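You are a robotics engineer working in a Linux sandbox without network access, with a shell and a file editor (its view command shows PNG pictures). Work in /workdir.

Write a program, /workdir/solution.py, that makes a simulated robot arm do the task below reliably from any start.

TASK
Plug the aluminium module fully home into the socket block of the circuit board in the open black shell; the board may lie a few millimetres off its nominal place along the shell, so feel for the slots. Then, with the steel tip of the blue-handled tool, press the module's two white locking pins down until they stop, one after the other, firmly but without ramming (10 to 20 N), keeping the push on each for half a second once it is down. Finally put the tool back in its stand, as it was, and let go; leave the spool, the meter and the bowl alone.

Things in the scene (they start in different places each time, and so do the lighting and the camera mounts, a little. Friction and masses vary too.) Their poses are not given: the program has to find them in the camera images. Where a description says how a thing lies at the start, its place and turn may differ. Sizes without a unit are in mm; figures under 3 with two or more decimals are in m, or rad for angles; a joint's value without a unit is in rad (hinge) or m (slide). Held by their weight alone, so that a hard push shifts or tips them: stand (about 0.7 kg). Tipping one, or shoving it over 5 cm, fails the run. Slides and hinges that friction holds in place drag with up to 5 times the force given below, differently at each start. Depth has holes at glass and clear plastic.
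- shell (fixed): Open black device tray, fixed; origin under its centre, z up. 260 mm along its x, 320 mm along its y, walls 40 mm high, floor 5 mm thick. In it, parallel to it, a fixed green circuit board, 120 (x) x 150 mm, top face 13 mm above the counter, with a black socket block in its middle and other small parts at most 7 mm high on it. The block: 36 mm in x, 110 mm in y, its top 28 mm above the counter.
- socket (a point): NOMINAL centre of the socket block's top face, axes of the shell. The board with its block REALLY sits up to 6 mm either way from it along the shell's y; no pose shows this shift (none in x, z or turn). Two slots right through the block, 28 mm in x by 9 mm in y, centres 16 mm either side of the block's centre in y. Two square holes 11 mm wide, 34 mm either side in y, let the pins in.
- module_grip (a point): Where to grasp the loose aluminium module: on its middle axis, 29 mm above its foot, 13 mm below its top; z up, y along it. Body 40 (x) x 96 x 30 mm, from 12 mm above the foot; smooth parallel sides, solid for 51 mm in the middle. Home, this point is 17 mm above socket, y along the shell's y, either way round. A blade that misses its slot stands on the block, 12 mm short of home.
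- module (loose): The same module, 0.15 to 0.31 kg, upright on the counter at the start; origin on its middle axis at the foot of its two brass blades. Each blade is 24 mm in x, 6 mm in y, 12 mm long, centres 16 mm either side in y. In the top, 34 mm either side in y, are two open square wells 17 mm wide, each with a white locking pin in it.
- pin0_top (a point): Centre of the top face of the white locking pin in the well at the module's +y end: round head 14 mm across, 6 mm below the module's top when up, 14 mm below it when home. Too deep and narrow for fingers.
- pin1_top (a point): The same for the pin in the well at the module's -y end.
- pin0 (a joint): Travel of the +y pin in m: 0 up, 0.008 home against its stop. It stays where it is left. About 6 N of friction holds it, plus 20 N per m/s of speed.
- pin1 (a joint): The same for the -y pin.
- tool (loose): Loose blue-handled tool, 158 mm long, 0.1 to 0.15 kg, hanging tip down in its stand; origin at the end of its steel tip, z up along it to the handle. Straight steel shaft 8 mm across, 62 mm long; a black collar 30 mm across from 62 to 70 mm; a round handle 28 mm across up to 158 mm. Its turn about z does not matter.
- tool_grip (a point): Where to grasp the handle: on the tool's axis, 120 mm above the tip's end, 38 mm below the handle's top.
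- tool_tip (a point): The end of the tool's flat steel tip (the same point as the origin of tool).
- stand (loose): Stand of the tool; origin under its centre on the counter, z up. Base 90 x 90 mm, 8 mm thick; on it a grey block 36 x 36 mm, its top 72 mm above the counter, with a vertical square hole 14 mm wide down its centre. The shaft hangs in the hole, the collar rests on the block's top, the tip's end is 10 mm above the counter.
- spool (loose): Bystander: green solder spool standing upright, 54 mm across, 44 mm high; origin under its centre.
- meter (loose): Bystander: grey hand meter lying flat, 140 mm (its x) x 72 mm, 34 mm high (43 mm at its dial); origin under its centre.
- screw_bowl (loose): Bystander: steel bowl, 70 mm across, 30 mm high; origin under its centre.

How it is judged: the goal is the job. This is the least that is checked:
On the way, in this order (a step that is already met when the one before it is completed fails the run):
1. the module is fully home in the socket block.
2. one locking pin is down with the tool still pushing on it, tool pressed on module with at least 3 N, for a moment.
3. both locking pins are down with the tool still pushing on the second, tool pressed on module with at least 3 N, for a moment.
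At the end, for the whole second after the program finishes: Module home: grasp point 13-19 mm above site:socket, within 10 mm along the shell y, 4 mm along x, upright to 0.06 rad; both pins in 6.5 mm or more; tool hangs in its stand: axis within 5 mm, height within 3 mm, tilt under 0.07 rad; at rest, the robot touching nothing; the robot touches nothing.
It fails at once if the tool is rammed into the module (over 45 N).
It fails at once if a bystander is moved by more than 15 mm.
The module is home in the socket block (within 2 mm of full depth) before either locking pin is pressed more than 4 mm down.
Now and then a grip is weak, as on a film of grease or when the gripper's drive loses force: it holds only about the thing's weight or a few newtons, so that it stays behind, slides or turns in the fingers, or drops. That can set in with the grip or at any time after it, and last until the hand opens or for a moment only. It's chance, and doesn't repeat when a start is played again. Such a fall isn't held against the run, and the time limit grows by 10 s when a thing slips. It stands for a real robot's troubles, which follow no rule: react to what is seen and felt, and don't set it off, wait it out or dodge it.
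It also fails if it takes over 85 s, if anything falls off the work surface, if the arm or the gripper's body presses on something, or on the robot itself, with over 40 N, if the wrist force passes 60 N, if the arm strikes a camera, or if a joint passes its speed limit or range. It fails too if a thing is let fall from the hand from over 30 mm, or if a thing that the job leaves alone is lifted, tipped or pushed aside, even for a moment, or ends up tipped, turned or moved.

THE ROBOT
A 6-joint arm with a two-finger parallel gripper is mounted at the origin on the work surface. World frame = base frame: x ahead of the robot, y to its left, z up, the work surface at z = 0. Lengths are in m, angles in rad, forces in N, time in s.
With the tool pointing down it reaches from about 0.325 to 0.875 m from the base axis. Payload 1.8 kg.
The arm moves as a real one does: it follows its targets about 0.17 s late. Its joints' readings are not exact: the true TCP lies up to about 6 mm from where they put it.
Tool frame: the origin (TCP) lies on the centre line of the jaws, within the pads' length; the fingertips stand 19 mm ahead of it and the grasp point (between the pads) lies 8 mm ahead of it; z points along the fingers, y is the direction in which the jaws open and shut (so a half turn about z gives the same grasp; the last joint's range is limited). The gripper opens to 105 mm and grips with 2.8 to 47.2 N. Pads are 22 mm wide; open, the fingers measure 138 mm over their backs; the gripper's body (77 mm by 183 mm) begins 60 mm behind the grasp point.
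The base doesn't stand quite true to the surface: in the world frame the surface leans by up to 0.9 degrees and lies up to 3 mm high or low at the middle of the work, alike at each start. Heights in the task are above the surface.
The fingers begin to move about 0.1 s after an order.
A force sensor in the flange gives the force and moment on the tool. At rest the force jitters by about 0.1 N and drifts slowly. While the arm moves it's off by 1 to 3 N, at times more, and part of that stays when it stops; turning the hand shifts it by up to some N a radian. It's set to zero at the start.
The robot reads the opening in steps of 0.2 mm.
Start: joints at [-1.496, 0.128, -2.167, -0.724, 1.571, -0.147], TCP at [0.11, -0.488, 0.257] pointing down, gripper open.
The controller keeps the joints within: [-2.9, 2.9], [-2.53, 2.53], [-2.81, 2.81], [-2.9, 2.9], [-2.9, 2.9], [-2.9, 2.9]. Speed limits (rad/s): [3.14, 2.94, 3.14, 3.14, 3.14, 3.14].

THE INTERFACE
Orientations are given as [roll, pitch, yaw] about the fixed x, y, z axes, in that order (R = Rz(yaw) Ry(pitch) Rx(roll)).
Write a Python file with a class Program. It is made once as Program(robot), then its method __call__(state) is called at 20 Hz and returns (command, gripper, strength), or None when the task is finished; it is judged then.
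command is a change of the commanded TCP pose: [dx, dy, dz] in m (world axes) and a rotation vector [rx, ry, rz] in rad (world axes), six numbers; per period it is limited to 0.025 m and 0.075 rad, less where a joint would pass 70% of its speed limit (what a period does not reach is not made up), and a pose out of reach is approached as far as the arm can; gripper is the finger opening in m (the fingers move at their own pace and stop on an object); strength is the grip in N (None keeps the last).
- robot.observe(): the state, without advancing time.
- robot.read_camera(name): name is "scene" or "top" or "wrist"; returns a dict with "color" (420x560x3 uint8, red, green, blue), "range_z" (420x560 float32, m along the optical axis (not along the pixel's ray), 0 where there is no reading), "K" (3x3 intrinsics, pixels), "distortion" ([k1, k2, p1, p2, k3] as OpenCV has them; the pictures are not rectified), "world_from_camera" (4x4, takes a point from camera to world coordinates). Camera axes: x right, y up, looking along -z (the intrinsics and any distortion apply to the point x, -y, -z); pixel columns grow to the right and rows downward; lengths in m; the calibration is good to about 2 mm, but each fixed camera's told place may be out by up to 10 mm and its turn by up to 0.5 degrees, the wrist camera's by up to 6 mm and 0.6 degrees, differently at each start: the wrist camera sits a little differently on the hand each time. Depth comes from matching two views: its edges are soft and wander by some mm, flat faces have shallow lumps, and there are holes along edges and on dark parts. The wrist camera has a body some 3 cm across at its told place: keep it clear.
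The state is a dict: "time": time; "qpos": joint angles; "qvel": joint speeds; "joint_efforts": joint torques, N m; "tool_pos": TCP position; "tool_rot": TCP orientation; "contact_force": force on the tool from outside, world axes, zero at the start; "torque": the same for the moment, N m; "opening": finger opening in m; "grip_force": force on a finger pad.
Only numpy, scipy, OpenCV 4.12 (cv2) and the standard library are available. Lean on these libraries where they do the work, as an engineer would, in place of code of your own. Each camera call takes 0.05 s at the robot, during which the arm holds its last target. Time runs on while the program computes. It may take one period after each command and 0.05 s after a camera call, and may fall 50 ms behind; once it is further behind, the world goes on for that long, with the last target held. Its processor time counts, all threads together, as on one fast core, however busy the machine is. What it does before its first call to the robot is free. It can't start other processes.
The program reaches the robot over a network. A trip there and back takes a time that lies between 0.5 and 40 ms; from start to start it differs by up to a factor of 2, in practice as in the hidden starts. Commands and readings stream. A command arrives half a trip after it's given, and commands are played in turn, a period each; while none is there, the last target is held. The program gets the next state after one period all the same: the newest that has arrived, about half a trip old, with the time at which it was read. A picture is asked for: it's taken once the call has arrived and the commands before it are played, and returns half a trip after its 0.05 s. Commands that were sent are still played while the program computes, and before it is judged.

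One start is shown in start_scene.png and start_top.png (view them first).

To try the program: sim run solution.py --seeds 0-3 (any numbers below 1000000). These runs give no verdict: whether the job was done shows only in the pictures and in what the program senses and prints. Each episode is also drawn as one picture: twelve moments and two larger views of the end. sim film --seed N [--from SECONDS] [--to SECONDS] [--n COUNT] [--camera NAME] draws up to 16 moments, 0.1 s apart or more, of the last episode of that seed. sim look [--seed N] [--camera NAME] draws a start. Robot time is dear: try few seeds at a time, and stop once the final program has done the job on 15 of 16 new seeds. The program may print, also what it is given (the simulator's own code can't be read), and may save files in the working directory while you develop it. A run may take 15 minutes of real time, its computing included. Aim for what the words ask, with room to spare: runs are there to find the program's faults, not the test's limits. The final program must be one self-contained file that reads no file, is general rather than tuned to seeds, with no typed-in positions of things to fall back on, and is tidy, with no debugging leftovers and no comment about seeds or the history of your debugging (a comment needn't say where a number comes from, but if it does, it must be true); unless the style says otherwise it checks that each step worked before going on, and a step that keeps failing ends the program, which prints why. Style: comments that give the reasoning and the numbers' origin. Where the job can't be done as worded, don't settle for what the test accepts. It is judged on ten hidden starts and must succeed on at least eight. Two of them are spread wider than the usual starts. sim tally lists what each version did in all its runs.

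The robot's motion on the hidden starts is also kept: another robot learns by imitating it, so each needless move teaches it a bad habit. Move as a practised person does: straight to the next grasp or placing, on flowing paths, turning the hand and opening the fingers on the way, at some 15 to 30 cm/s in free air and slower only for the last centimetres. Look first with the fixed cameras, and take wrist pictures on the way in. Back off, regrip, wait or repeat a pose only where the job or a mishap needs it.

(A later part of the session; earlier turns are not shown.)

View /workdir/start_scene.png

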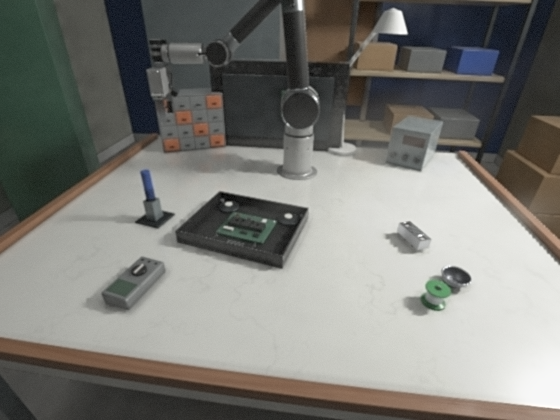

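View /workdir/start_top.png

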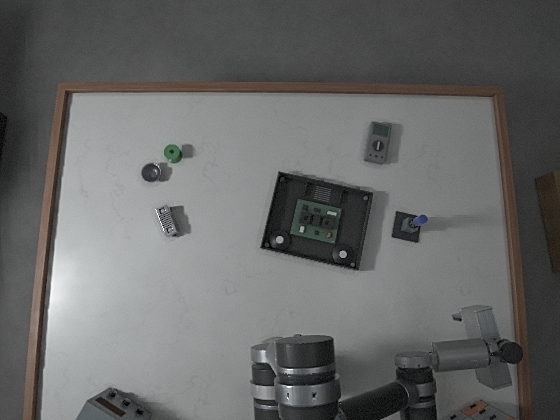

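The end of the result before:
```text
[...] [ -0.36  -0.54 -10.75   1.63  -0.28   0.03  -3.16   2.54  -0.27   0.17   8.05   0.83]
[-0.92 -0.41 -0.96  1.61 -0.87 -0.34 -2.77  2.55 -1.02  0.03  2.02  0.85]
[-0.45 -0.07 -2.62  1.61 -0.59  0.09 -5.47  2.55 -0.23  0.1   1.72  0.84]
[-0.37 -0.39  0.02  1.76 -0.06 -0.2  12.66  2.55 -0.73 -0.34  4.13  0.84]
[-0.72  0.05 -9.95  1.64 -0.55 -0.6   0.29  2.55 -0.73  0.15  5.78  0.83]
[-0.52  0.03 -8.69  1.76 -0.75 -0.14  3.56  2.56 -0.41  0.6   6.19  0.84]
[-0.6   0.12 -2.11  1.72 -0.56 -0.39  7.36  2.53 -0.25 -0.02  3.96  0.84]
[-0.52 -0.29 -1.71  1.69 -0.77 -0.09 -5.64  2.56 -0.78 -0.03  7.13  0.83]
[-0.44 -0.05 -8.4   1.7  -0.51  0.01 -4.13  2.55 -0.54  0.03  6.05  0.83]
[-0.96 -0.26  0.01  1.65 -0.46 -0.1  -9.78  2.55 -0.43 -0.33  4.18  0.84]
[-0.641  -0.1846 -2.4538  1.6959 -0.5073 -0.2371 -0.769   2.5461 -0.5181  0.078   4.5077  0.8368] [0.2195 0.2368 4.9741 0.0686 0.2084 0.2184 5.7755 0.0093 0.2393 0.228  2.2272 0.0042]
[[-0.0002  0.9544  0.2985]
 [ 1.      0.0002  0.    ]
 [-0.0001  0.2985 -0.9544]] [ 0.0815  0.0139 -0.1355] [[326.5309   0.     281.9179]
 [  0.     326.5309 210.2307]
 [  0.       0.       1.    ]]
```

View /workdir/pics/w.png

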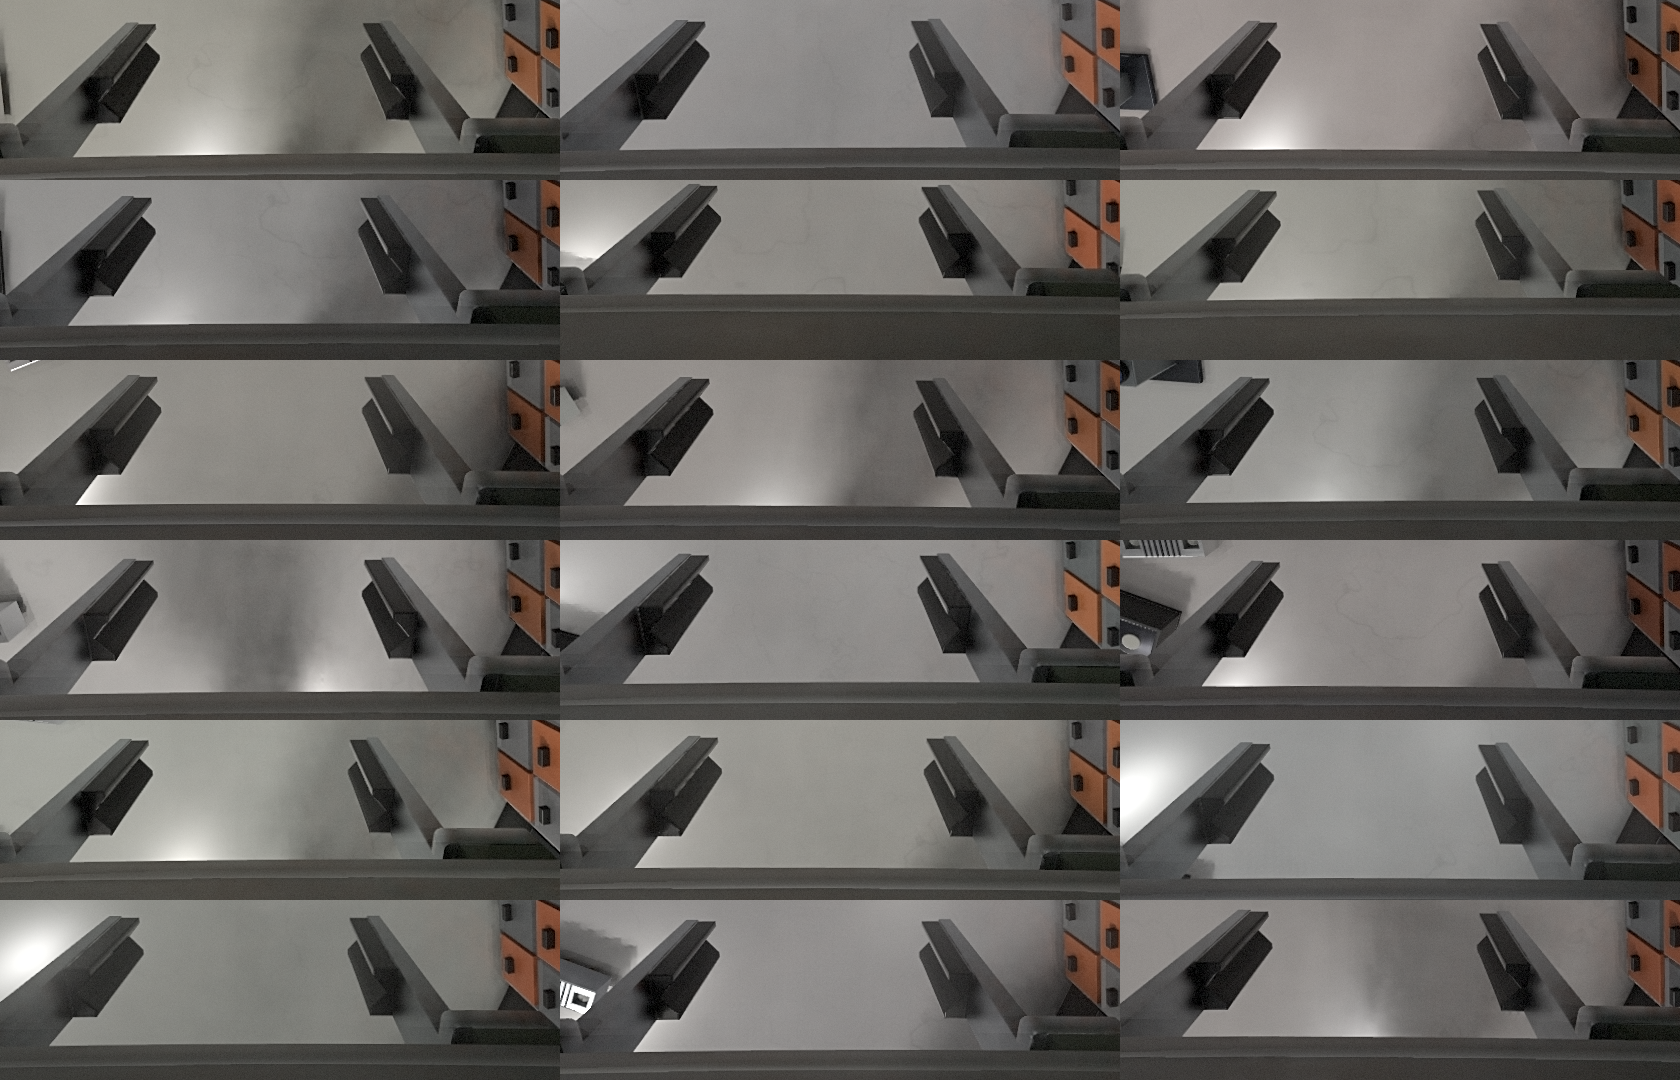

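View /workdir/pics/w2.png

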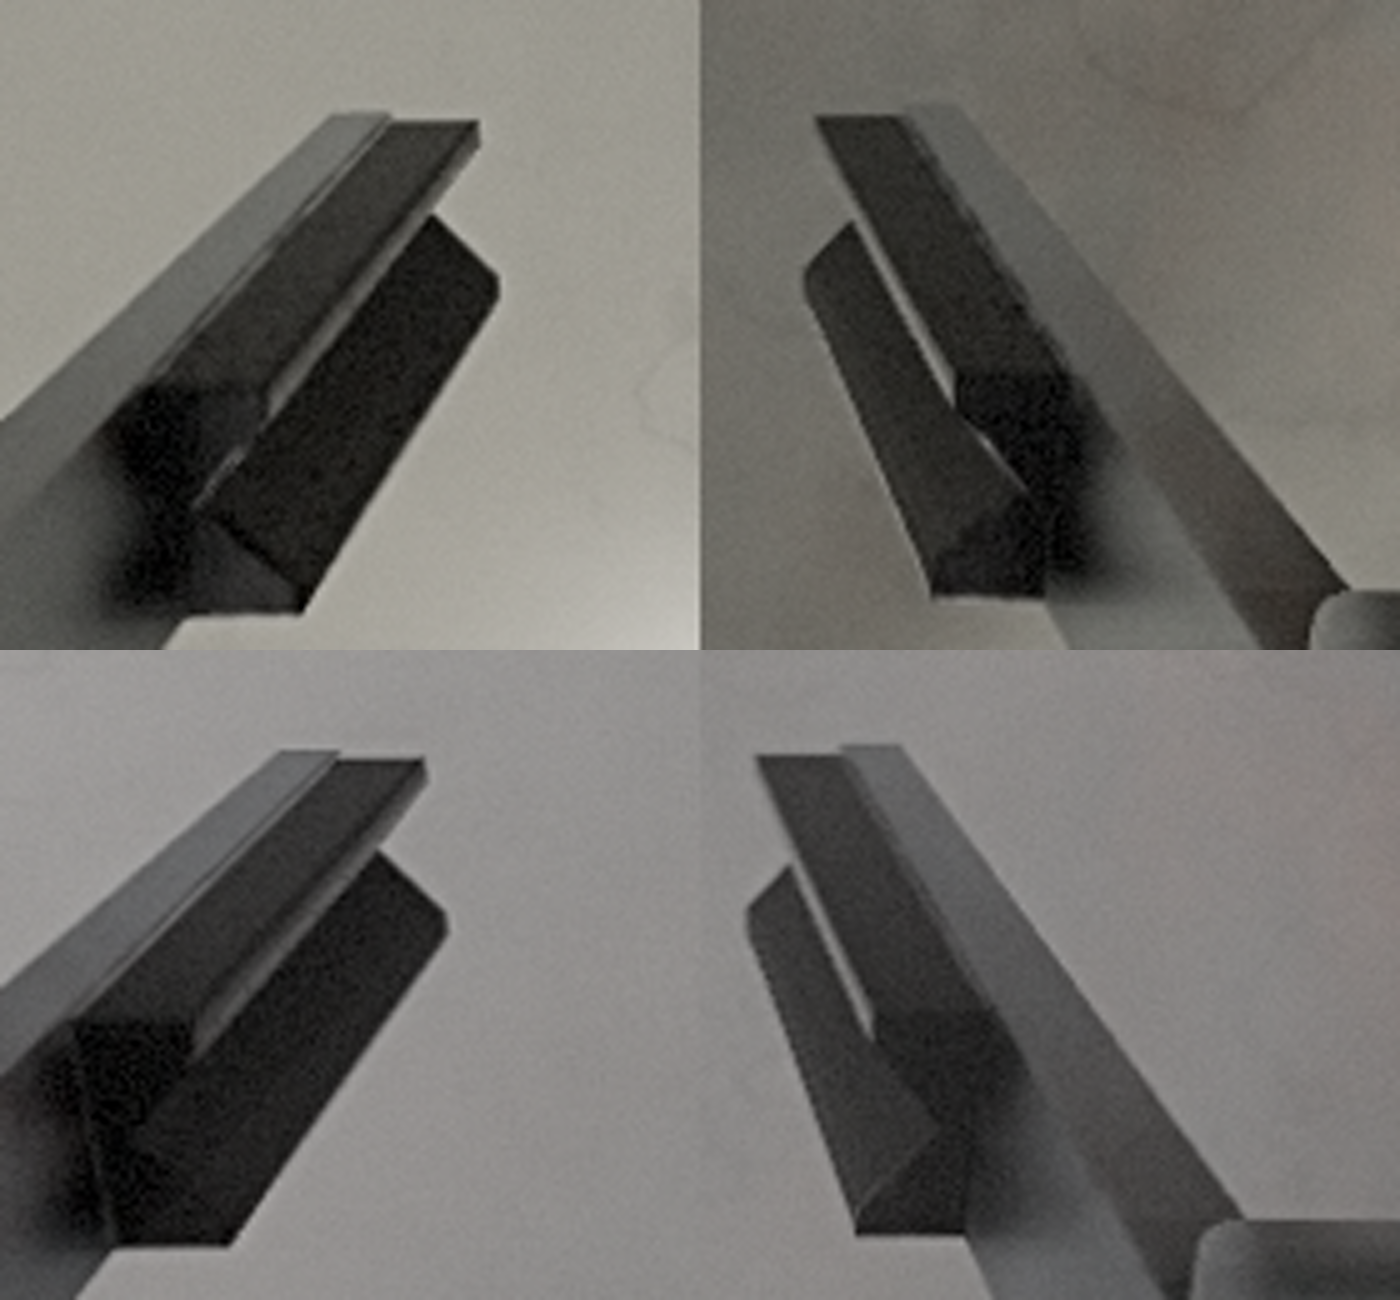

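```bash
cd /workdir; cat > dev/core.py <<'E'
import cv2, numpy as np
from scipy import ndimage
from scipy.optimize import least_squares
from scipy.spatial.transform import Rotation
cv2.setNumThreads(1)
def rot_z(a):
    c,s=np.cos(a),np.sin(a); return np.array([[c,-s,0],[s,c,0],[0,0,1.]])
def wrap(a,p=2*np.pi): return (a+p/2)%p-p/2
class View:
    rays={}
    def __init__(s,name,shot):
        s.name=name;s.color=shot['color'];s.depth=shot['range_z'];s.K=np.array(shot['K']);s.dist=np.array(shot['distortion'],float)
        T=np.array(shot['world_from_camera']);s.R=T[:3,:3]*[1,-1,-1];s.t=T[:3,3].copy()
        if name not in s.rays:
            v,u=np.mgrid[:420,:560].astype(np.float32)
            n=cv2.undistortPoints(np.dstack([u,v]).reshape(-1,1,2),s.K,s.dist).reshape(420,560,2)
            s.rays[name]=np.dstack([n,np.ones_like(u)])
    def cloud(s):
        return (s.rays[s.name]*s.depth[...,None])@s.R.T.astype(np.float32)+s.t.astype(np.float32)
    def project(s,P):
        c=(P-s.t)@s.R; n=c[...,:2]/c[...,2:]
        n=n*(1+s.dist[0]*(n**2).sum(-1,keepdims=True))
        return n*np.diag(s.K)[:2]+s.K[:2,2]
def plane(v):
    P=v.cloud()[::4,::4][v.depth[::4,::4]>0]
    r=np.hypot(P[:,0],P[:,1]);P=P[(abs(P[:,2])<.035)&(r>.25)&(r<.875)&(P[:,0]>.15)]
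    M=np.c_[P[:,:2],np.ones(len(P))];m=np.ones(len(P),bool)
    for t in (.015,.008,.005,.005):
        p=np.linalg.lstsq(M[m],P[m,2],rcond=None)[0];m=abs(P[:,2]-M@p)<t
    return p
def rect(xy):
    c,(a,b),t=cv2.minAreaRect(xy.astype(np.float32));t=np.radians(t)
    if a<b:a,b,t=b,a,t+np.pi/2
    return np.array(c),a,b,t
def survey(v,verbose=False):
    p=plane(v);P=v.cloud();h=P[...,2]-P[...,:2]@p[:2]-p[2]
    r=np.hypot(P[...,0],P[...,1]);ok=(v.depth>0)&(r>.28)&(r<.95)&(P[...,0]>.15)
    c=cv2.GaussianBlur(v.color,(3,3),0).astype(np.float32)+5
    green=c[...,1]/c[...,0];blue=c[...,2]/c[...,0]
    out={}
    n,l,st,_=cv2.connectedComponentsWithStats((ok&(h>.026)).astype(np.uint8));best=9
    for i in range(1,n):
        if st[i,4]<60:continue
        m=l==i;ce,a,b,t=rect(P[m][:,:2]);top=np.percentile(h[m],75)
        e=np.linalg.norm([a-.096,b-.04,2*(top-.042)])
        if verbose and top<.06 and a<.2:print('   ',np.round([a,b,top,e],3))
        if e<best:best=e;out['module']=(*ce,t,e)
    m=cv2.morphologyEx((ok&(green>1.25)&(green>blue)&(h<.025)).astype(np.uint8),cv2.MORPH_CLOSE,np.ones((5,5)))
    n,l,st,_=cv2.connectedComponentsWithStats(m);m=(l==1+st[1:,4].argmax())&ok
    ce,a,b,t=rect(P[m][:,:2]);out['board']=(*ce,t,a,b)
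    m=ok&(blue>1.4)&(h>.135)&(h<.18);out['tool']=(*np.median(P[m][:,:2],0),m.sum())
    return out
E
cat > dev/b.py <<'E'
import pickle,glob,time
from core import *
np.set_printoptions(precision=3,suppress=True,linewidth=200)
for f in sorted(glob.glob('data/start*')):
    d=pickle.load(open(f,'rb'));t=time.time();o=survey(View('top',d['top']),f[10:12]<'02');print({k:np.array(v) for k,v in o.items()},round(time.time()-t,2))
E
python3 dev/b.py
```

```text
    [0.143 0.014 0.032 0.058]
    [0.133 0.073 0.037 0.051]
    [0.051 0.049 0.043 0.046]
    [0.089 0.03  0.033 0.022]
    [0.098 0.043 0.041 0.004]
{'module': array([ 0.442, -0.195,  1.637,  0.004]), 'board': array([ 0.644, -0.069,  1.355,  0.063,  0.026]), 'tool': array([ 0.459,  0.322, 56.   ])} 0.05
    [0.135 0.072 0.036 0.051]
    [0.052 0.049 0.046 0.046]
    [0.133 0.028 0.032 0.044]
    [0.1   0.041 0.038 0.009]
    [0.112 0.021 0.029 0.036]
    [0.073 0.023 0.03  0.037]
    [0.087 0.025 0.029 0.031]
{'module': array([ 0.457, -0.399,  2.578,  0.009]), 'board': array([0.663, 0.311, 1.995, 0.047, 0.022]), 'tool': array([ 0.538,  0.32 , 49.   ])} 0.03
{'module': array([0.457, 0.32 , 0.728, 0.004]), 'board': array([0.598, 0.015, 1.417, 0.065, 0.033]), 'tool': array([ 0.442, -0.208, 61.   ])} 0.02
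{'module': array([ 0.507, -0.367,  2.969,  0.007]), 'board': array([ 0.515, -0.113,  1.586,  0.061,  0.027]), 'tool': array([ 0.504,  0.239, 54.   ])} 0.02
{'module': array([0.519, 0.244, 2.464, 0.009]), 'board': array([ 0.528, -0.014,  1.351,  0.117,  0.116]), 'tool': array([ 0.496, -0.317, 54.   ])} 0.02
{'module': array([0.552, 0.316, 3.048, 0.011]), 'board': array([ 0.542, -0.061,  1.039,  0.053,  0.024]), 'tool': array([ 0.523, -0.376, 46.   ])} 0.02
{'module': array([ 0.364, -0.388,  0.599,  0.006]), 'board': array([0.674, 0.053, 1.676, 0.069, 0.033]), 'tool': array([ 0.536,  0.355, 38.   ])} 0.02
{'module': array([ 0.446, -0.272,  0.512,  0.005]), 'board': array([0.423, 0.125, 1.68 , 0.062, 0.025]), 'tool': array([ 0.46 ,  0.395, 44.   ])} 0.02
{'module': array([0.458, 0.199, 0.223, 0.003]), 'board': array([0.677, 0.324, 1.886, 0.048, 0.018]), 'tool': array([ 0.375, -0.367, 70.   ])} 0.02
{'module': array([ 0.436, -0.232,  0.421,  0.008]), 'board': array([0.684, 0.358, 1.601, 0.052, 0.034]), 'tool': array([ 0.411,  0.399, 40.   ])} 0.02
{'module': array([ 0.534, -0.431,  0.609,  0.007]), 'board': array([ 0.477, -0.044,  1.487,  0.06 ,  0.036]), 'tool': array([ 0.361,  0.348, 48.   ])} 0.02
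{'module': array([ 0.347, -0.369,  0.297,  0.009]), 'board': array([ 0.473, -0.089,  0.462,  0.025,  0.019]), 'tool': array([ 0.429,  0.417, 54.   ])} 0.02
{'module': array([ 0.373, -0.39 ,  0.095,  0.005]), 'board': array([0.671, 0.287, 2.111, 0.039, 0.012]), 'tool': array([ 0.558,  0.263, 47.   ])} 0.02
{'module': array([0.504, 0.283, 1.671, 0.005]), 'board': array([0.618, 0.027, 1.453, 0.065, 0.024]), 'tool': array([ 0.604, -0.271, 50.   ])} 0.02
{'module': array([0.598, 0.307, 0.437, 0.007]), 'board': array([0.699, 0.27 , 2.213, 0.044, 0.019]), 'tool': array([ 0.51 , -0.442, 49.   ])} 0.03
Traceback (most recent call last):
  File "/workdir/dev/b.py", line 5, in <module>
    d=pickle.load(open(f,'rb'));t=time.time();o=survey(View('top',d['top']),f[10:12]<'02');print({k:np.array(v) for k,v in o.items()},round(time.time()-t,2))
                                                ~~~~~~^^^^^^^^^^^^^^^^^^^^^^^^^^^^^^^^^^^^
  File "/workdir/dev/core.py", line 49, in survey
    n,l,st,_=cv2.connectedComponentsWithStats(m);m=(l==1+st[1:,4].argmax())&ok
                                                         ~~~~~~~~~~~~~~~^^
ValueError: attempt to get argmax of an empty sequence
```

```bash
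cd /workdir; cat > dev/c.py <<'E'
import pickle,glob,time
from core import *
o=[]
for f in sorted(glob.glob('data/start*'))[4:20]:
    d=pickle.load(open(f,'rb'));v=View('top',d['top'])
    c=cv2.GaussianBlur(v.color,(3,3),0).astype(np.float32)
    c=c/np.median(c[120:300,100:450],axis=(0,1))
    g=(c[...,1]-(c[...,0]+c[...,2])/2)/(c[...,1]+.1)
    o.append(np.hstack([cv2.applyColorMap(np.clip(g*255/.3,0,255).astype(np.uint8),cv2.COLORMAP_TURBO)[90:300,130:420],v.color[90:300,130:420,::-1]]))
cv2.imwrite('pics/g.png',np.vstack([np.hstack(o[i:i+3]) for i in range(0,15,3)]))
E
python3 dev/c.py
```

View /workdir/pics/g.png

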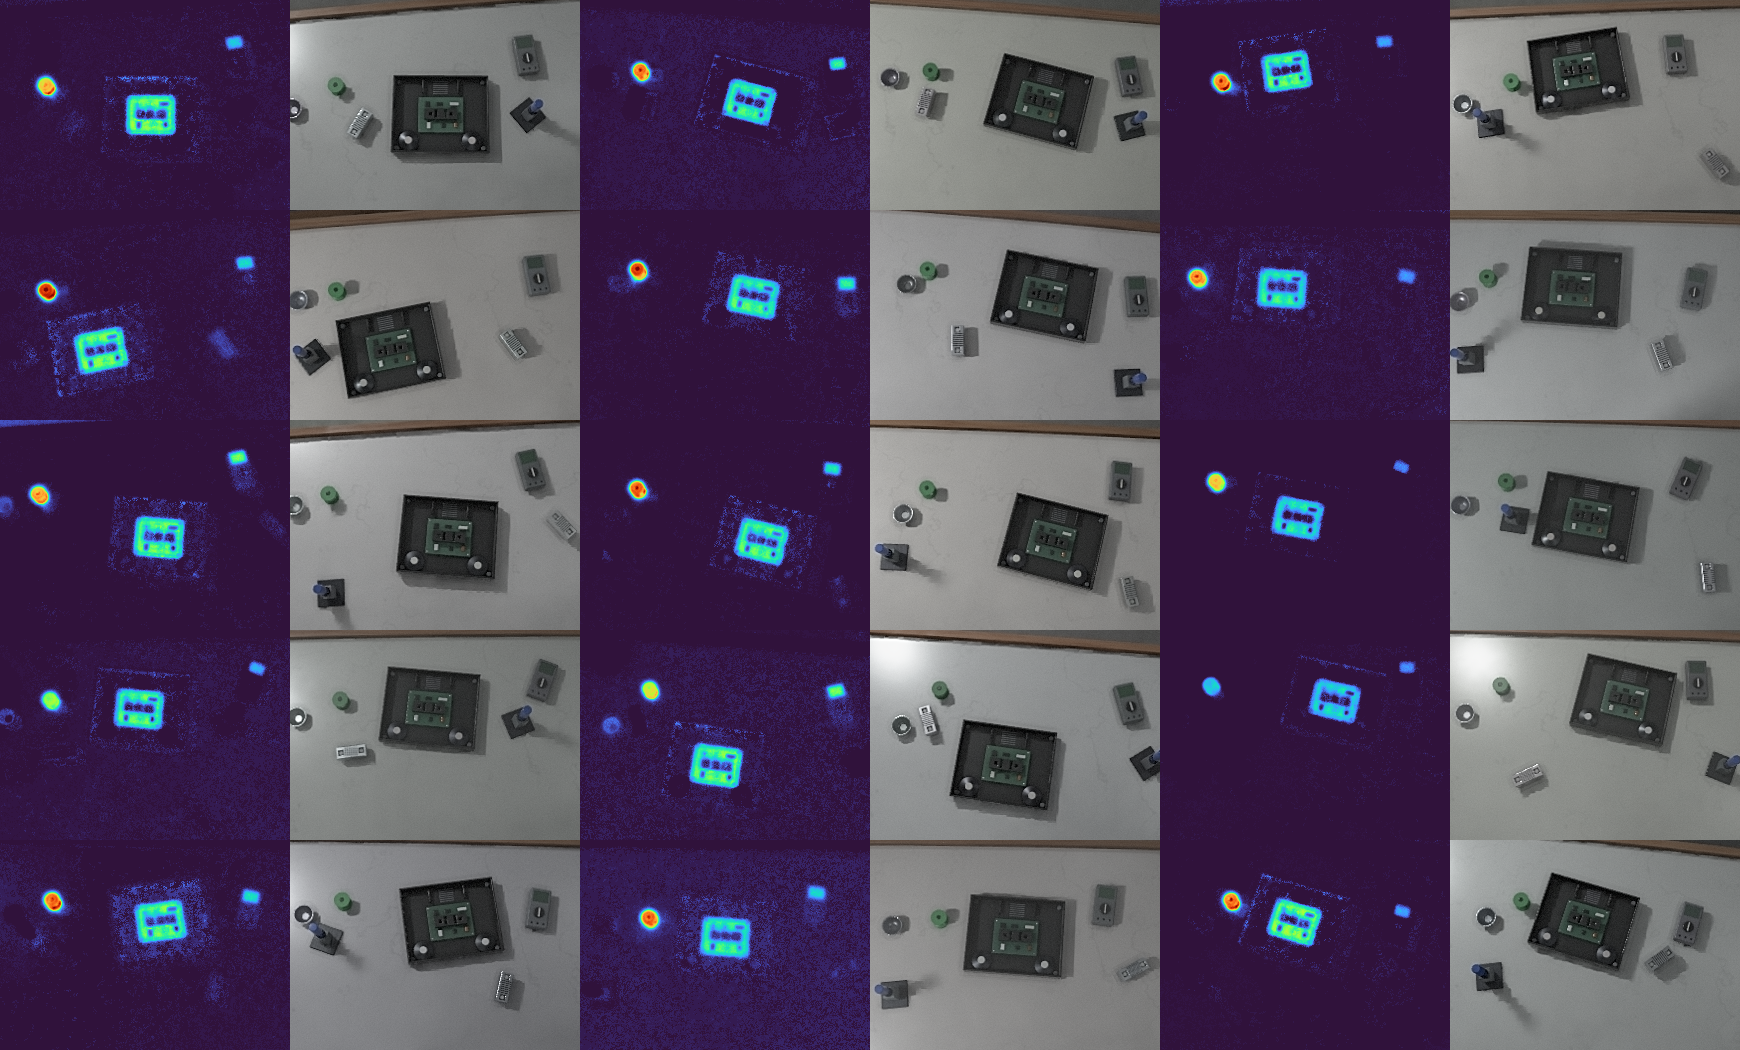

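```bash
cd /workdir; python3 - <<'E'
s=open('dev/core.py').read()
s=s[:s.index('def survey')]+'''def survey(v,verbose=False):
    p=plane(v);P=v.cloud();h=P[...,2]-P[...,:2]@p[:2]-p[2]
    D=v.rays[v.name]@v.R.T;n=np.array([-p[0],-p[1],1]);F=v.t+D*((p[2]+.013-v.t@n)/(D@n))[...,None]
    r=np.hypot(F[...,0],F[...,1]);zone=(r>.25)&(r<1.0)&(F[...,0]>.15);ok=zone&(v.depth>0)
    c=cv2.GaussianBlur(v.color,(5,5),0).astype(np.float32);c/=np.median(c[ok&(abs(h)<.005)],0)
    green=(c[...,1]-(c[...,0]+c[...,2])/2)/(c[...,1]+.1);blue=(c[...,2]-c[...,0])/(c[...,2]+.1)
    out={'plane':p}
    m=cv2.morphologyEx((zone&(green>.045)&(h>-.02)|zone&(green>.045)&(v.depth==0)).astype(np.uint8),cv2.MORPH_OPEN,np.ones((3,3)))
    n,l,st,_=cv2.connectedComponentsWithStats(m);m=(l==1+st[1:,4].argmax())
    m&=green>.5*np.percentile(green[m],75)
    ce,a,b,t=rect(F[m][:,:2]);out['board']=(*ce,t,a,b)
    L=(P[...,:2]-ce)@rot_z(t)[:2,:2];shell=(abs(L)<[.175,.14]).all(-1)
    n,l,st,_=cv2.connectedComponentsWithStats((ok&~shell&(h>.024)).astype(np.uint8));best=9
    for i in range(1,n):
        if st[i,4]<60:continue
        m=l==i;ce,a,b,t=rect(P[m][:,:2]);top=np.percentile(h[m],75)
        e=np.linalg.norm([a-.096,b-.04,2*(top-.042)])
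        if e<best:best=e;out['module']=(*ce,t,e)
    m=ok&(blue>.15)&(h>.135)&(h<.18);out['tool']=(*np.median(P[m][:,:2],0),m.sum())
    return out
'''
open('dev/core.py','w').write(s)
E
python3 dev/b.py | cut -c40-
cat > dev/fing.py <<'E'
import pickle,glob,time
from core import *
np.set_printoptions(precision=2,suppress=True,linewidth=200)
d=pickle.load(open(sorted(glob.glob('data/start*'))[0],'rb'));v=View('wrist',d['wrist']);st=d['state']
R=Rotation.from_euler('xyz',st['tool_rot']).as_matrix()
for uv in [(155.5,264),(138,264),(159.6,298),(120.5,362),(98,363),(362.5,263),(386,359),(409,360),(360.5,296)]:
    r=v.R@np.r_[(np.array(uv)-v.K[:2,2])/v.K[0,0],1];r=R.T@r;o=R.T@(v.t-st['tool_pos'])
    print(uv,[(o+r*(x-o[0])/r[0])*1e3 for x in (.011,-.011)], (o+r*v.depth[int(uv[1])+(3 if uv[1]<300 else -3),int(uv[0])+(-4 if uv[0]<280 else 4)])*1e3)
E
python3 dev/fing.py
```

```text
]), 'board': array([ 0.681, -0.074,  1.347,  0.161,  0.132]), 'module': array([ 0.443, -0.197,  1.641,  0.008]), 'tool': array([ 0.459,  0.321, 72.   ])} 0.1
]), 'board': array([0.65 , 0.064, 1.772, 0.162, 0.132]), 'module': array([ 0.457, -0.4  ,  2.546,  0.01 ]), 'tool': array([ 0.538,  0.318, 63.   ])} 0.04
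]), 'board': array([0.633, 0.01 , 1.39 , 0.162, 0.133]), 'module': array([0.458, 0.32 , 0.732, 0.004]), 'tool': array([ 0.442, -0.208, 62.   ])} 0.04
]), 'board': array([ 0.551, -0.109,  1.608,  0.164,  0.133]), 'module': array([ 0.509, -0.367,  2.965,  0.01 ]), 'tool': array([ 0.504,  0.239, 59.   ])} 0.05
]), 'board': array([ 0.526, -0.026,  1.477,  0.161,  0.134]), 'module': array([0.519, 0.244, 2.485, 0.009]), 'tool': array([ 0.496, -0.318, 62.   ])} 0.04
]), 'board': array([ 0.585, -0.069,  1.372,  0.163,  0.133]), 'module': array([0.553, 0.316, 3.02 , 0.012]), 'tool': array([ 0.524, -0.374, 56.   ])} 0.04
]), 'board': array([0.706, 0.056, 1.674, 0.157, 0.133]), 'module': array([ 0.365, -0.388,  0.588,  0.007]), 'tool': array([ 0.536,  0.353, 53.   ])} 0.04
]), 'board': array([0.461, 0.131, 1.693, 0.163, 0.132]), 'module': array([ 0.446, -0.273,  0.505,  0.007]), 'tool': array([ 0.459,  0.395, 66.   ])} 0.04
]), 'board': array([ 0.641, -0.071,  1.457,  0.162,  0.133]), 'module': array([0.459, 0.199, 0.186, 0.006]), 'tool': array([ 0.374, -0.367, 74.   ])} 0.04
]), 'board': array([0.661, 0.069, 1.523, 0.16 , 0.131]), 'module': array([ 0.437, -0.232,  0.421,  0.009]), 'tool': array([ 0.41 ,  0.394, 59.   ])} 0.04
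]), 'board': array([ 0.521, -0.049,  1.418,  0.161,  0.134]), 'module': array([ 0.535, -0.432,  0.656,  0.009]), 'tool': array([ 0.36 ,  0.348, 55.   ])} 0.04
]), 'board': array([ 0.508, -0.112,  1.363,  0.163,  0.135]), 'module': array([ 0.347, -0.369,  0.297,  0.009]), 'tool': array([ 0.429,  0.416, 62.   ])} 0.04
]), 'board': array([0.568, 0.015, 1.403, 0.162, 0.131]), 'module': array([ 0.374, -0.39 ,  0.082,  0.006]), 'tool': array([ 0.558,  0.26 , 63.   ])} 0.04
]), 'board': array([0.656, 0.026, 1.486, 0.158, 0.131]), 'module': array([0.505, 0.283, 1.681, 0.005]), 'tool': array([ 0.604, -0.271, 64.   ])} 0.04
]), 'board': array([0.466, 0.029, 1.502, 0.161, 0.132]), 'module': array([0.598, 0.307, 0.443, 0.007]), 'tool': array([ 0.51 , -0.442, 49.   ])} 0.04
]), 'board': array([ 0.677, -0.079,  1.378,  0.158,  0.132]), 'module': array([0.403, 0.237, 2.049, 0.008]), 'tool': array([ 0.453, -0.402, 57.   ])} 0.04
]), 'board': array([ 0.627, -0.05 ,  1.733,  0.161,  0.135]), 'module': array([ 0.406, -0.229,  2.916,  0.006]), 'tool': array([ 0.552,  0.364, 66.   ])} 0.04
]), 'board': array([0.576, 0.024, 1.535, 0.159, 0.13 ]), 'module': array([ 0.47 , -0.369,  2.062,  0.005]), 'tool': array([ 0.376,  0.42 , 59.   ])} 0.04
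]), 'board': array([0.62 , 0.067, 1.392, 0.161, 0.133]), 'module': array([ 0.521, -0.201,  2.292,  0.001]), 'tool': array([ 0.398,  0.359, 68.   ])} 0.04
]), 'board': array([0.58 , 0.053, 1.386, 0.162, 0.134]), 'module': array([0.469, 0.394, 1.254, 0.011]), 'tool': array([ 0.46 , -0.382, 62.   ])} 0.04
(155.5, 264) [array([ 11.  , -46.05,   4.65]), array([-11.  , -64.75,  48.37])] [  8.43 -48.24   9.77]
(138, 264) [array([ 11.  , -54.35,   4.66]), array([-11.  , -75.64,  48.37])] [  7.78 -57.47  11.06]
(159.6, 298) [array([ 11.  , -33.73, -24.39]), array([-11.  , -48.58,  10.27])] [-10.58 -48.3    9.6 ]
(120.5, 362) [array([ 11.  , -33.11, -57.95]), array([-11.  , -47.77, -33.76])] [-13.52 -49.45 -31.  ]
(98, 363) [array([ 11.  , -39.45, -58.34]), array([-11.  , -56.09, -34.27])] [-12.29 -57.06 -32.87]
(362.5, 263) [array([11.  , 52.3 ,  5.65]), array([-11.  ,  64.29,  49.67])] [ 8.04 53.91 11.56]
(386, 359) [array([ 11.  ,  44.52, -56.78]), array([-11.  ,  54.07, -32.23])] [-13.31  55.08 -29.65]
(409, 360) [array([ 11.  ,  51.14, -57.18]), array([-11.  ,  62.76, -32.76])] [ -9.83  62.14 -34.06]
(360.5, 296) [array([ 11.  ,  44.77, -23.01]), array([-11.  ,  54.4 ,  12.08])] [-9.25 53.63  9.28]
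```

```bash
cd /workdir; cat >> dev/core.py <<'E'
def edge_points(segs,step=.002):
    """segs: (a,b,out) -> points, tangents, outward"""
    P,T,O=[],[],[]
    for a,b,o in segs:
        a,b=np.array(a,float),np.array(b,float);L=np.linalg.norm(b-a);n=max(2,int(L/step)+1)
        P.append(np.linspace(a,b,n));T.append(np.tile((b-a)/L,(n,1)));O.append(np.tile(o,(n,1)))
    return np.vstack(P),np.vstack(T),np.vstack(O)
def normals(v,P,T,O):
    uv=v.project(P);t=v.project(P+1e-3*T)-uv;n=t[:,::-1]*[1,-1];n/=np.linalg.norm(n,axis=1,keepdims=True)
    n*=np.sign(((v.project(P+1e-3*O)-uv)*n).sum(1))[:,None]
    return uv,n
def sample(img,uv):
    return cv2.remap(img,uv[...,0].astype(np.float32),uv[...,1].astype(np.float32),cv2.INTER_LINEAR,borderMode=cv2.BORDER_REPLICATE)
def snap(img,uv,n,reach):
    s=np.arange(-reach,reach+.1,.25);q=uv[:,None]+s[:,None]*n[:,None]
    g=sample(img,q+.75*n[:,None])-sample(img,q-.75*n[:,None])
    g=ndimage.gaussian_filter1d(g,1.5,axis=1);k=g.argmax(1)
    return uv+s[k,None]*n,g.max(1)*((k>0)&(k<len(s)-1))
E
cat > dev/fing.py <<'E'
import pickle,glob,time
from core import *
np.set_printoptions(precision=2,suppress=True,linewidth=200)
def model(g):
    za,zc,xl=g;y=.05266;S=[]
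    for s in(1,-1):
        S+=[((.011,s*(y+.001),za),(.011,s*(y+.006),za),(1,0,0)),((-.011,s*y,zc+.003),(-.011,s*y,.005),(0,-s,0)),((-.011,s*(y+.001),zc),(-.011,s*(y+.006),zc),(-1,0,0)),((xl,s*y,.002),(xl,s*y,.007),(0,-s,0))]
    return S
g=np.array([.011,-.030,.009]);D=[];ims=[]
for f in sorted(glob.glob('data/start*')):
    d=pickle.load(open(f,'rb'));v=View('wrist',d['wrist']);st=d['state']
    R=Rotation.from_euler('xyz',st['tool_rot']).as_matrix();v.t=R.T@(v.t-st['tool_pos']);v.R=R.T@v.R
    img=np.log(v.color.mean(2).astype(np.float32)+20);P,T,O=edge_points(model(g),.001);uv,n=normals(v,P,T,O)
    G=np.stack(np.meshgrid(*[np.arange(-.007,.0071,.001)]*3),-1).reshape(-1,1,3)
    q=v.project(P-G);b=cv2.GaussianBlur(img,(0,0),1);sc=np.clip(sample(b,q+2*n)-sample(b,q-2*n),-.5,.5).mean(1);x=G[sc.argmax(),0]
    for reach in(4,2.5):
        e,w=snap(img,v.project(P-x),n,reach);m=w>.1
        r=least_squares(lambda x:((v.project(P-x)-e)*n).sum(1)[m],x,loss='cauchy',f_scale=.5,x_scale=1e-3);x=r.x
    v2=v.cloud()+x; 
    zz=[np.median(v2[tuple(v.project(np.array([.011,s*.056,z])-x)[::-1].round().astype(int))][None],0) for s in (1,-1) for z in (0,-.015)]
    print(x*1e3,sc.max().round(2),m.mean().round(2),np.abs(r.fun).mean().round(2),np.ravel(zz)*1e3);D.append((v,e,n,m,x))
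    im=cv2.resize(v.color[...,::-1],None,fx=4,fy=4,interpolation=cv2.INTER_CUBIC)
    for p in v.project(P-x):cv2.circle(im,tuple((p*4+1.5).round().astype(int)),1,(0,0,255),-1)
    ims.append(np.hstack([im[960:1520,320:720],im[960:1520,1340:1740]]))
print(np.mean([d[4] for d in D],0)*1e3,np.std([d[4] for d in D],0)*1e3)
cv2.imwrite('pics/f.png',np.vstack([np.hstack(ims[:2]),np.hstack(ims[4:6])]))
E
python3 dev/fing.py
```

View /workdir/pics/f.png

```text
[ 2.73 -2.7   0.15] 0.5 0.95 0.31 [  9.39  57.     3.15   9.61  56.62 -12.99   9.49 -57.56   3.15   9.88 -56.81 -13.22]
[ 2.06  3.27 -1.18] 0.5 0.99 0.28 [  9.66  56.61   3.     9.47  56.62 -12.82   8.96 -57.97   3.57   8.97 -58.19 -11.69]
[ 3.95 -1.32 -2.92] 0.49 0.98 0.31 [  9.45  56.99   3.21   9.02  57.01 -11.47  10.63 -56.22   0.22   9.63 -57.14 -13.07]
[-0.85 -0.93  0.23] 0.5 0.99 0.32 [  8.86  57.44   4.38   8.74  57.48 -11.     9.65 -57.53   3.06   9.05 -58.03 -11.31]
[-4.65 -1.91 -4.85] 0.5 1.0 0.27 [  9.09  57.4    3.95   9.08  57.14 -11.3    9.56 -57.42   3.13   9.98 -57.05 -12.81]
[-1.28 -1.03 -6.65] 0.49 0.99 0.29 [ 10.09  56.38   1.54   9.52  56.77 -12.24   8.85 -57.85   4.28   9.73 -57.29 -12.41]
[-0.4  -3.07 -0.89] 0.5 0.99 0.23 [  9.58  57.03   2.78   9.91  56.59 -13.32  10.04 -56.94   2.06   9.64 -57.5  -12.66]
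[ 0.85  1.62 -1.53] 0.49 0.96 0.35 [  9.07  57.04   3.49   8.78  57.1  -11.57   9.56 -57.28   2.77   9.45 -57.67 -12.45]
[-0.07  0.74 -1.25] 0.48 1.0 0.33 [  8.88  57.19   4.38  10.27  56.56 -13.79   8.85 -58.37   4.65   9.54 -57.5  -12.28]
[-0.14 -2.5   2.12] 0.49 0.93 0.27 [  9.92  56.38   1.67  10.07  56.59 -13.38   9.27 -57.52   3.08   9.8  -57.17 -12.73]
[-2.48 -0.11  1.66] 0.5 1.0 0.28 [  9.28  57.1    3.84   9.02  57.21 -11.24   9.37 -57.63   2.86  10.68 -56.39 -14.69]
[ 4.33 -2.32 -4.37] 0.5 1.0 0.32 [  9.6   56.62   2.19   9.86  56.88 -12.85   9.74 -56.89   2.11   9.69 -57.07 -13.19]
[ 3.22  2.99 -4.93] 0.5 0.99 0.32 [  9.33  56.88   3.05   9.36  56.81 -11.96   9.94 -56.96   2.14   9.68 -57.16 -13.07]
[-0.26 -3.58  0.17] 0.5 0.99 0.26 [  9.26  57.45   3.71   8.79  57.47 -10.94   8.97 -57.75   3.44   9.15 -57.41 -12.19]
[2.73 0.47 0.83] 0.49 0.99 0.24 [  9.08  57.28   3.4    8.91  57.24 -11.2    9.57 -57.59   2.72   9.94 -56.95 -13.41]
[-1.29  4.84  1.46] 0.49 0.96 0.22 [  8.84  57.07   3.8    9.77  56.68 -13.12   9.13 -57.89   3.5    9.63 -57.5  -12.59]
[ 2.12 -2.03 -1.28] 0.5 0.94 0.22 [  9.16  57.08   2.99   9.56  56.88 -12.95   9.53 -57.12   2.48   9.27 -57.71 -12.23]
[-4.16  0.6   1.  ] 0.48 1.0 0.42 [  8.7   57.77   5.13   8.44  57.4  -10.45  10.1  -56.72   1.47   9.26 -57.9  -11.7 ]
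[ 2.8  -1.31  1.88] 0.5 0.98 0.29 [  8.45  57.53   4.79   9.15  57.03 -11.96   9.36 -57.83   3.34   9.48 -57.61 -12.26]
[ 0.8   2.69 -2.39] 0.5 1.0 0.31 [  8.74  57.07   4.18   8.92  57.21 -11.08   9.75 -57.38   2.46   9.43 -57.43 -12.53]
[ 0.5  -0.28 -1.14] [2.47 2.31 2.47]
```

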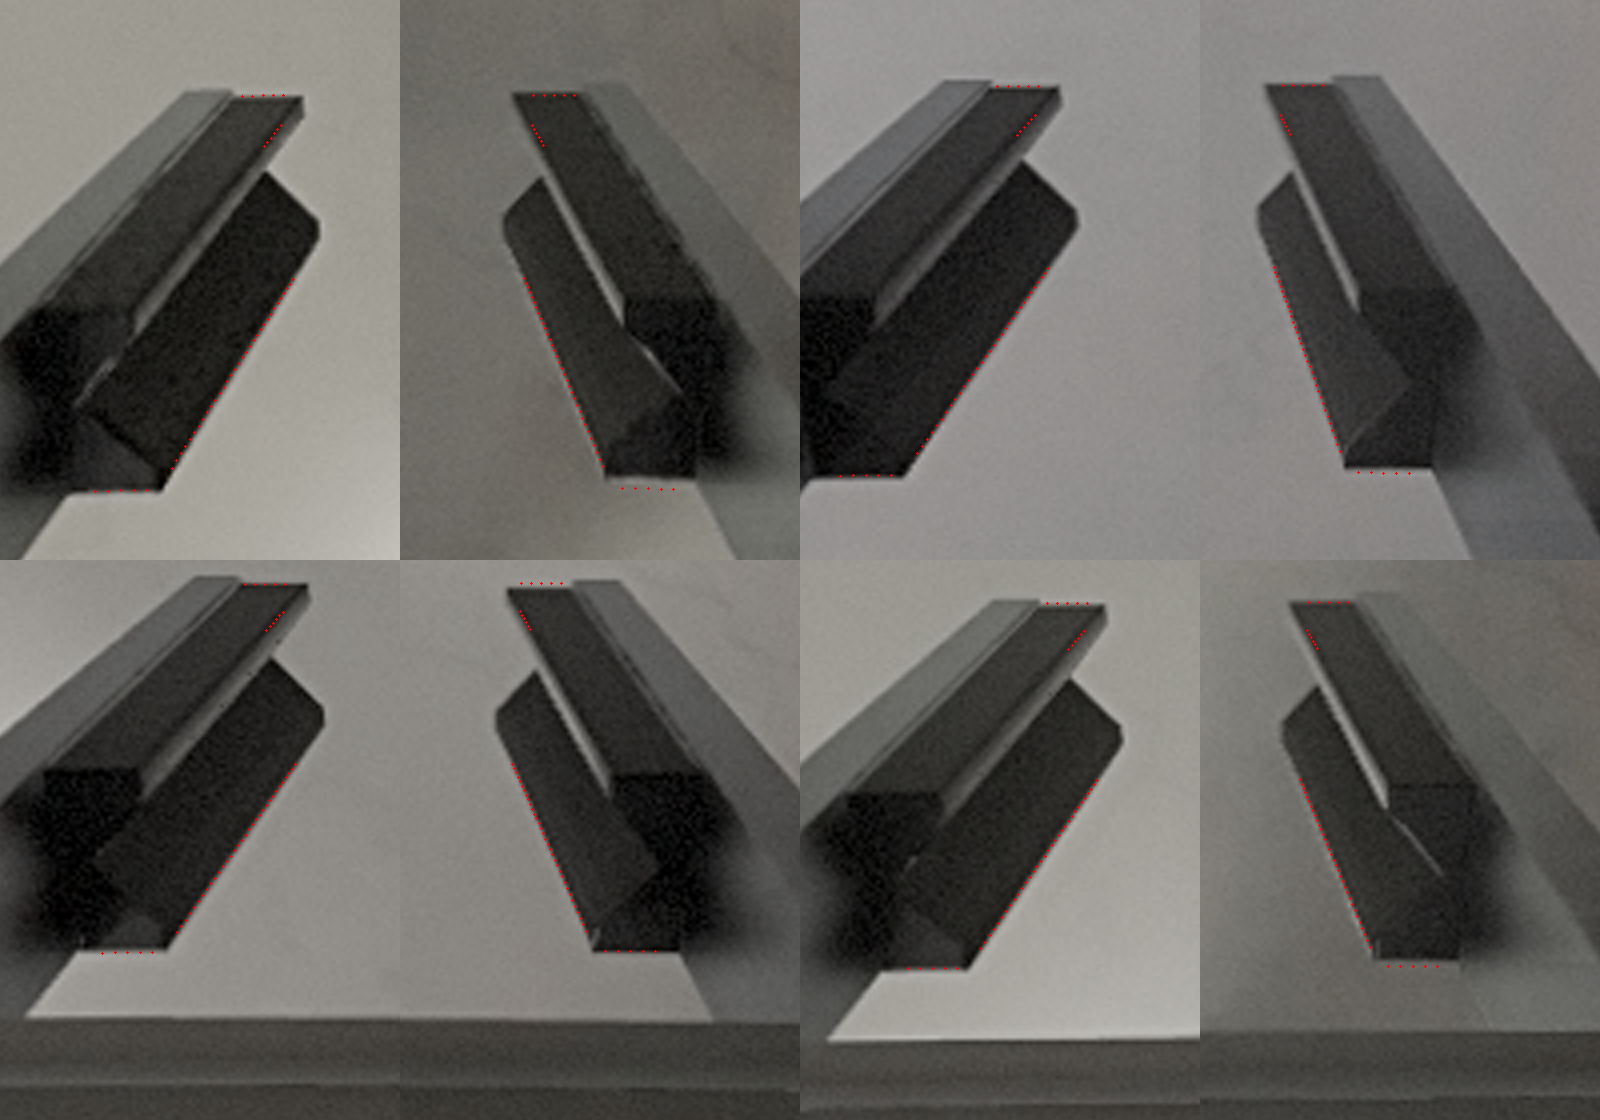

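```bash
cd /workdir; cat > dev/explore.py <<'E'
import sys,pickle,os;sys.path.insert(0,'/workdir/dev')
from core import *
def ease(u): u=min(max(u,0),1); return u**3*(10-15*u+6*u*u)
class Program:
    def __init__(s,r): s.r=r;s.g=s.job();s.log=[];s.shots=[];s.open=.105;s.force=45;s.tag=''
    def __call__(s,st):
        s.st=st
        try:c=next(s.g)
        except StopIteration:
            pickle.dump((s.log,s.shots,s.shift),open('/workdir/data/ex%d.pkl'%len([f for f in os.listdir('/workdir/data') if f.startswith('ex')]),'wb'));return None
        s.log.append((st,s.p.copy(),s.tag));return c,s.open,s.force
    def look(s,tag):
        sh=s.r.read_camera('wrist');s.shots.append((tag,sh,s.r.observe(),s.st));v=View('wrist',sh)
        v.t+=Rotation.from_euler('xyz',s.st['tool_rot']).apply(s.shift);return v
    def go(s,goal,T,looks=(),stop=None):
        a=s.p.copy();n=int(T/.05)
        for i in range(1,n+1):
            q=a+(np.array(goal)-a)*(ease(i/n) if stop is None else i/n);d=q-s.p;s.p=q
            if any(i==int(l*n) for l in looks):s.look(s.tag+' moving')
            yield np.r_[d[:3],0,0,d[3]]
            if stop and stop():return
    def wait(s,T): yield from s.go(s.p,T)
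    def job(s):
        st=s.st;s.p=np.r_[st['tool_pos'],st['tool_rot'][2]]
        o=survey(View('top',s.r.read_camera('top')));print(o)
        v=View('wrist',s.r.read_camera('wrist'));R=Rotation.from_euler('xyz',st['tool_rot']).as_matrix();v.t=R.T@(v.t-st['tool_pos']);v.R=R.T@v.R
        y=.05266;S=[];za=.011;zc=-.03
        for k in(1,-1):S+=[((.011,k*(y+.001),za),(.011,k*(y+.006),za),(1,0,0)),((-.011,k*y,zc+.003),(-.011,k*y,.005),(0,-k,0)),((-.011,k*(y+.001),zc),(-.011,k*(y+.006),zc),(-1,0,0))]
        img=np.log(v.color.mean(2).astype(np.float32)+20);P,T,O=edge_points(S,.001);uv,n=normals(v,P,T,O)
        G=np.stack(np.meshgrid(*[np.arange(-.007,.0071,.001)]*3),-1).reshape(-1,1,3)
        q=v.project(P-G);b=cv2.GaussianBlur(img,(0,0),1);sc=np.clip(sample(b,q+2*n)-sample(b,q-2*n),-.5,.5).mean(1);x=G[sc.argmax(),0]
        for reach in(4,2.5):
            e,w=snap(img,v.project(P-x),n,reach);m=w>.1
            x=least_squares(lambda x:((v.project(P-x)-e)*n).sum(1)[m],x,loss='cauchy',f_scale=.5,x_scale=1e-3).x
        s.shift=x;print('shift',x)
        mx,my,mt,_=o['module'];yaw=wrap(mt,np.pi);s.tag='to module'
        yield from s.go([.4,-.3,.25,-.8],1.5)
        yield from s.go([mx,my,.2,yaw],3,(.6,.8));yield from s.wait(.5)
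        for z in(.12,.07):
            yield from s.go([*s.p[:2],z,s.p[3]],.9,(.5,));yield from s.wait(.5)
            v=s.look('module');P=v.cloud();m=(v.depth>.18)&(np.linalg.norm(P[...,:2]-s.p[:2],axis=-1)<.065)&(P[...,2]>.025)&(P[...,2]<.055)
            c,a,b,t=rect(P[m][:,:2]);top=np.percentile(P[m][:,2],70);print(c,a,b,t,top)
        yield from s.go([*c,top-.013+.008,yaw+wrap(t-yaw,np.pi)],1);yield from s.wait(.4);s.look('pregrasp');zg=s.p[2]
        s.tag='close';s.open=.0;yield from s.wait(1.5);s.look('grasped');s.tag='lift'
        yield from s.go(s.p+[0,0,.08,0],1);yield from s.wait(.5);s.look('lifted')
        bx,by,bt=o['board'][:3];s.tag='carry'
        yield from s.go([bx,by,s.p[2],s.p[3]+wrap(bt-s.p[3],np.pi)],2.5,(.5,.7));yield from s.wait(.5);s.look('over')
        yield from s.go([bx,by,zg+.04,s.p[3]],1);yield from s.wait(.5);s.look('hover')
        f0=s.st['contact_force'][2];s.tag='touch'
        yield from s.go([bx,by,zg+.01,s.p[3]],5,stop=lambda:s.st['contact_force'][2]-f0>4);yield from s.wait(1);s.look('touch');print(s.p,zg)
        s.tag='release';s.open=.07;yield from s.wait(1);s.look('released')
        for z in(.11,.21):
            yield from s.go([*s.p[:2],z,s.p[3]],.9,(.5,));yield from s.wait(.4);s.look('left')
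        tx,ty,_=o['tool'];s.tag='to tool'
        yield from s.go([tx,ty,.21,s.p[3]],2.5,(.5,.7));yield from s.wait(.4);v=s.look('tool')
        P=v.cloud();c=v.color.astype(float);m=(v.depth>0)&(c[...,2]>1.3*c[...,0]+5)&(P[...,2]>.1);top=np.percentile(P[m][:,2],95);m&=P[...,2]>top-.004;c=rect(P[m][:,:2])[0];print(c,top)
        yield from s.go([*c,top-.03,s.p[3]],1.2,(.5,));yield from s.wait(.4);s.look('pretool')
        s.tag='close';s.open=0;yield from s.wait(1.2);s.look('toolgrasp');s.tag='lift'
        yield from s.go(s.p+[0,0,.085,0],1);yield from s.wait(.4);s.look('toolup')
        yield from s.go([bx,by,s.p[2],s.p[3]],2.5,(.7,));yield from s.wait(.4);s.look('toolover')
E
time sim run dev/explore.py --seeds 0; ls . pics
```

```text
seed 0: ran (38.04 s, 0.07 s of it while the program computed)
  peaks (forces smoothed over 0.04 s; joint_speed as a share of its limit): {'wrist_N': 6.55, 'joint_speed': 0.46}
  printed:
    {'plane': array([-0.009188  , -0.00317314,  0.00723664]), 'board': (np.float64(0.6808607578277588), np.float64(-0.07410258799791336), np.float64(1.3265576900656753), 0.16289612650871277, 0.13231559097766876), 'module': (np.float64(0.4450863003730774), np.float64(-0.19417385756969452), np.float64(1.5840712017479923), np.float64(0.008673817816980449)), 'tool': (np.float32(0.45911402), np.float32(0.32242543), np.int64(71))}
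    shift [ 0.00269431 -0.00271229  0.00020316]
    [ 0.4381904 -0.1890799] 0.10556545108556747 0.043546851724386215 1.6435912386101497 0.043099716
    [ 0.44228157 -0.18397689] 0.1106874942779541 0.10606428980827332 0.7533869670946959 0.042954944
    [ 0.68086076 -0.07410259  0.06025495 -1.81503496] 0.037954945117235184
    [0.49659482 0.31870493] 0.21778254
seed 0 drawn, picture: /workdir/pics/film_21_0.png
1 run
.:
data
dev
pics
start_scene.png
start_top.png

pics:
d.png
f.png
film_21_0.png
g.png
tops.png
w.png
w2.png

real	0m27.300s
user	0m0.024s
sys	0m0.004s
```

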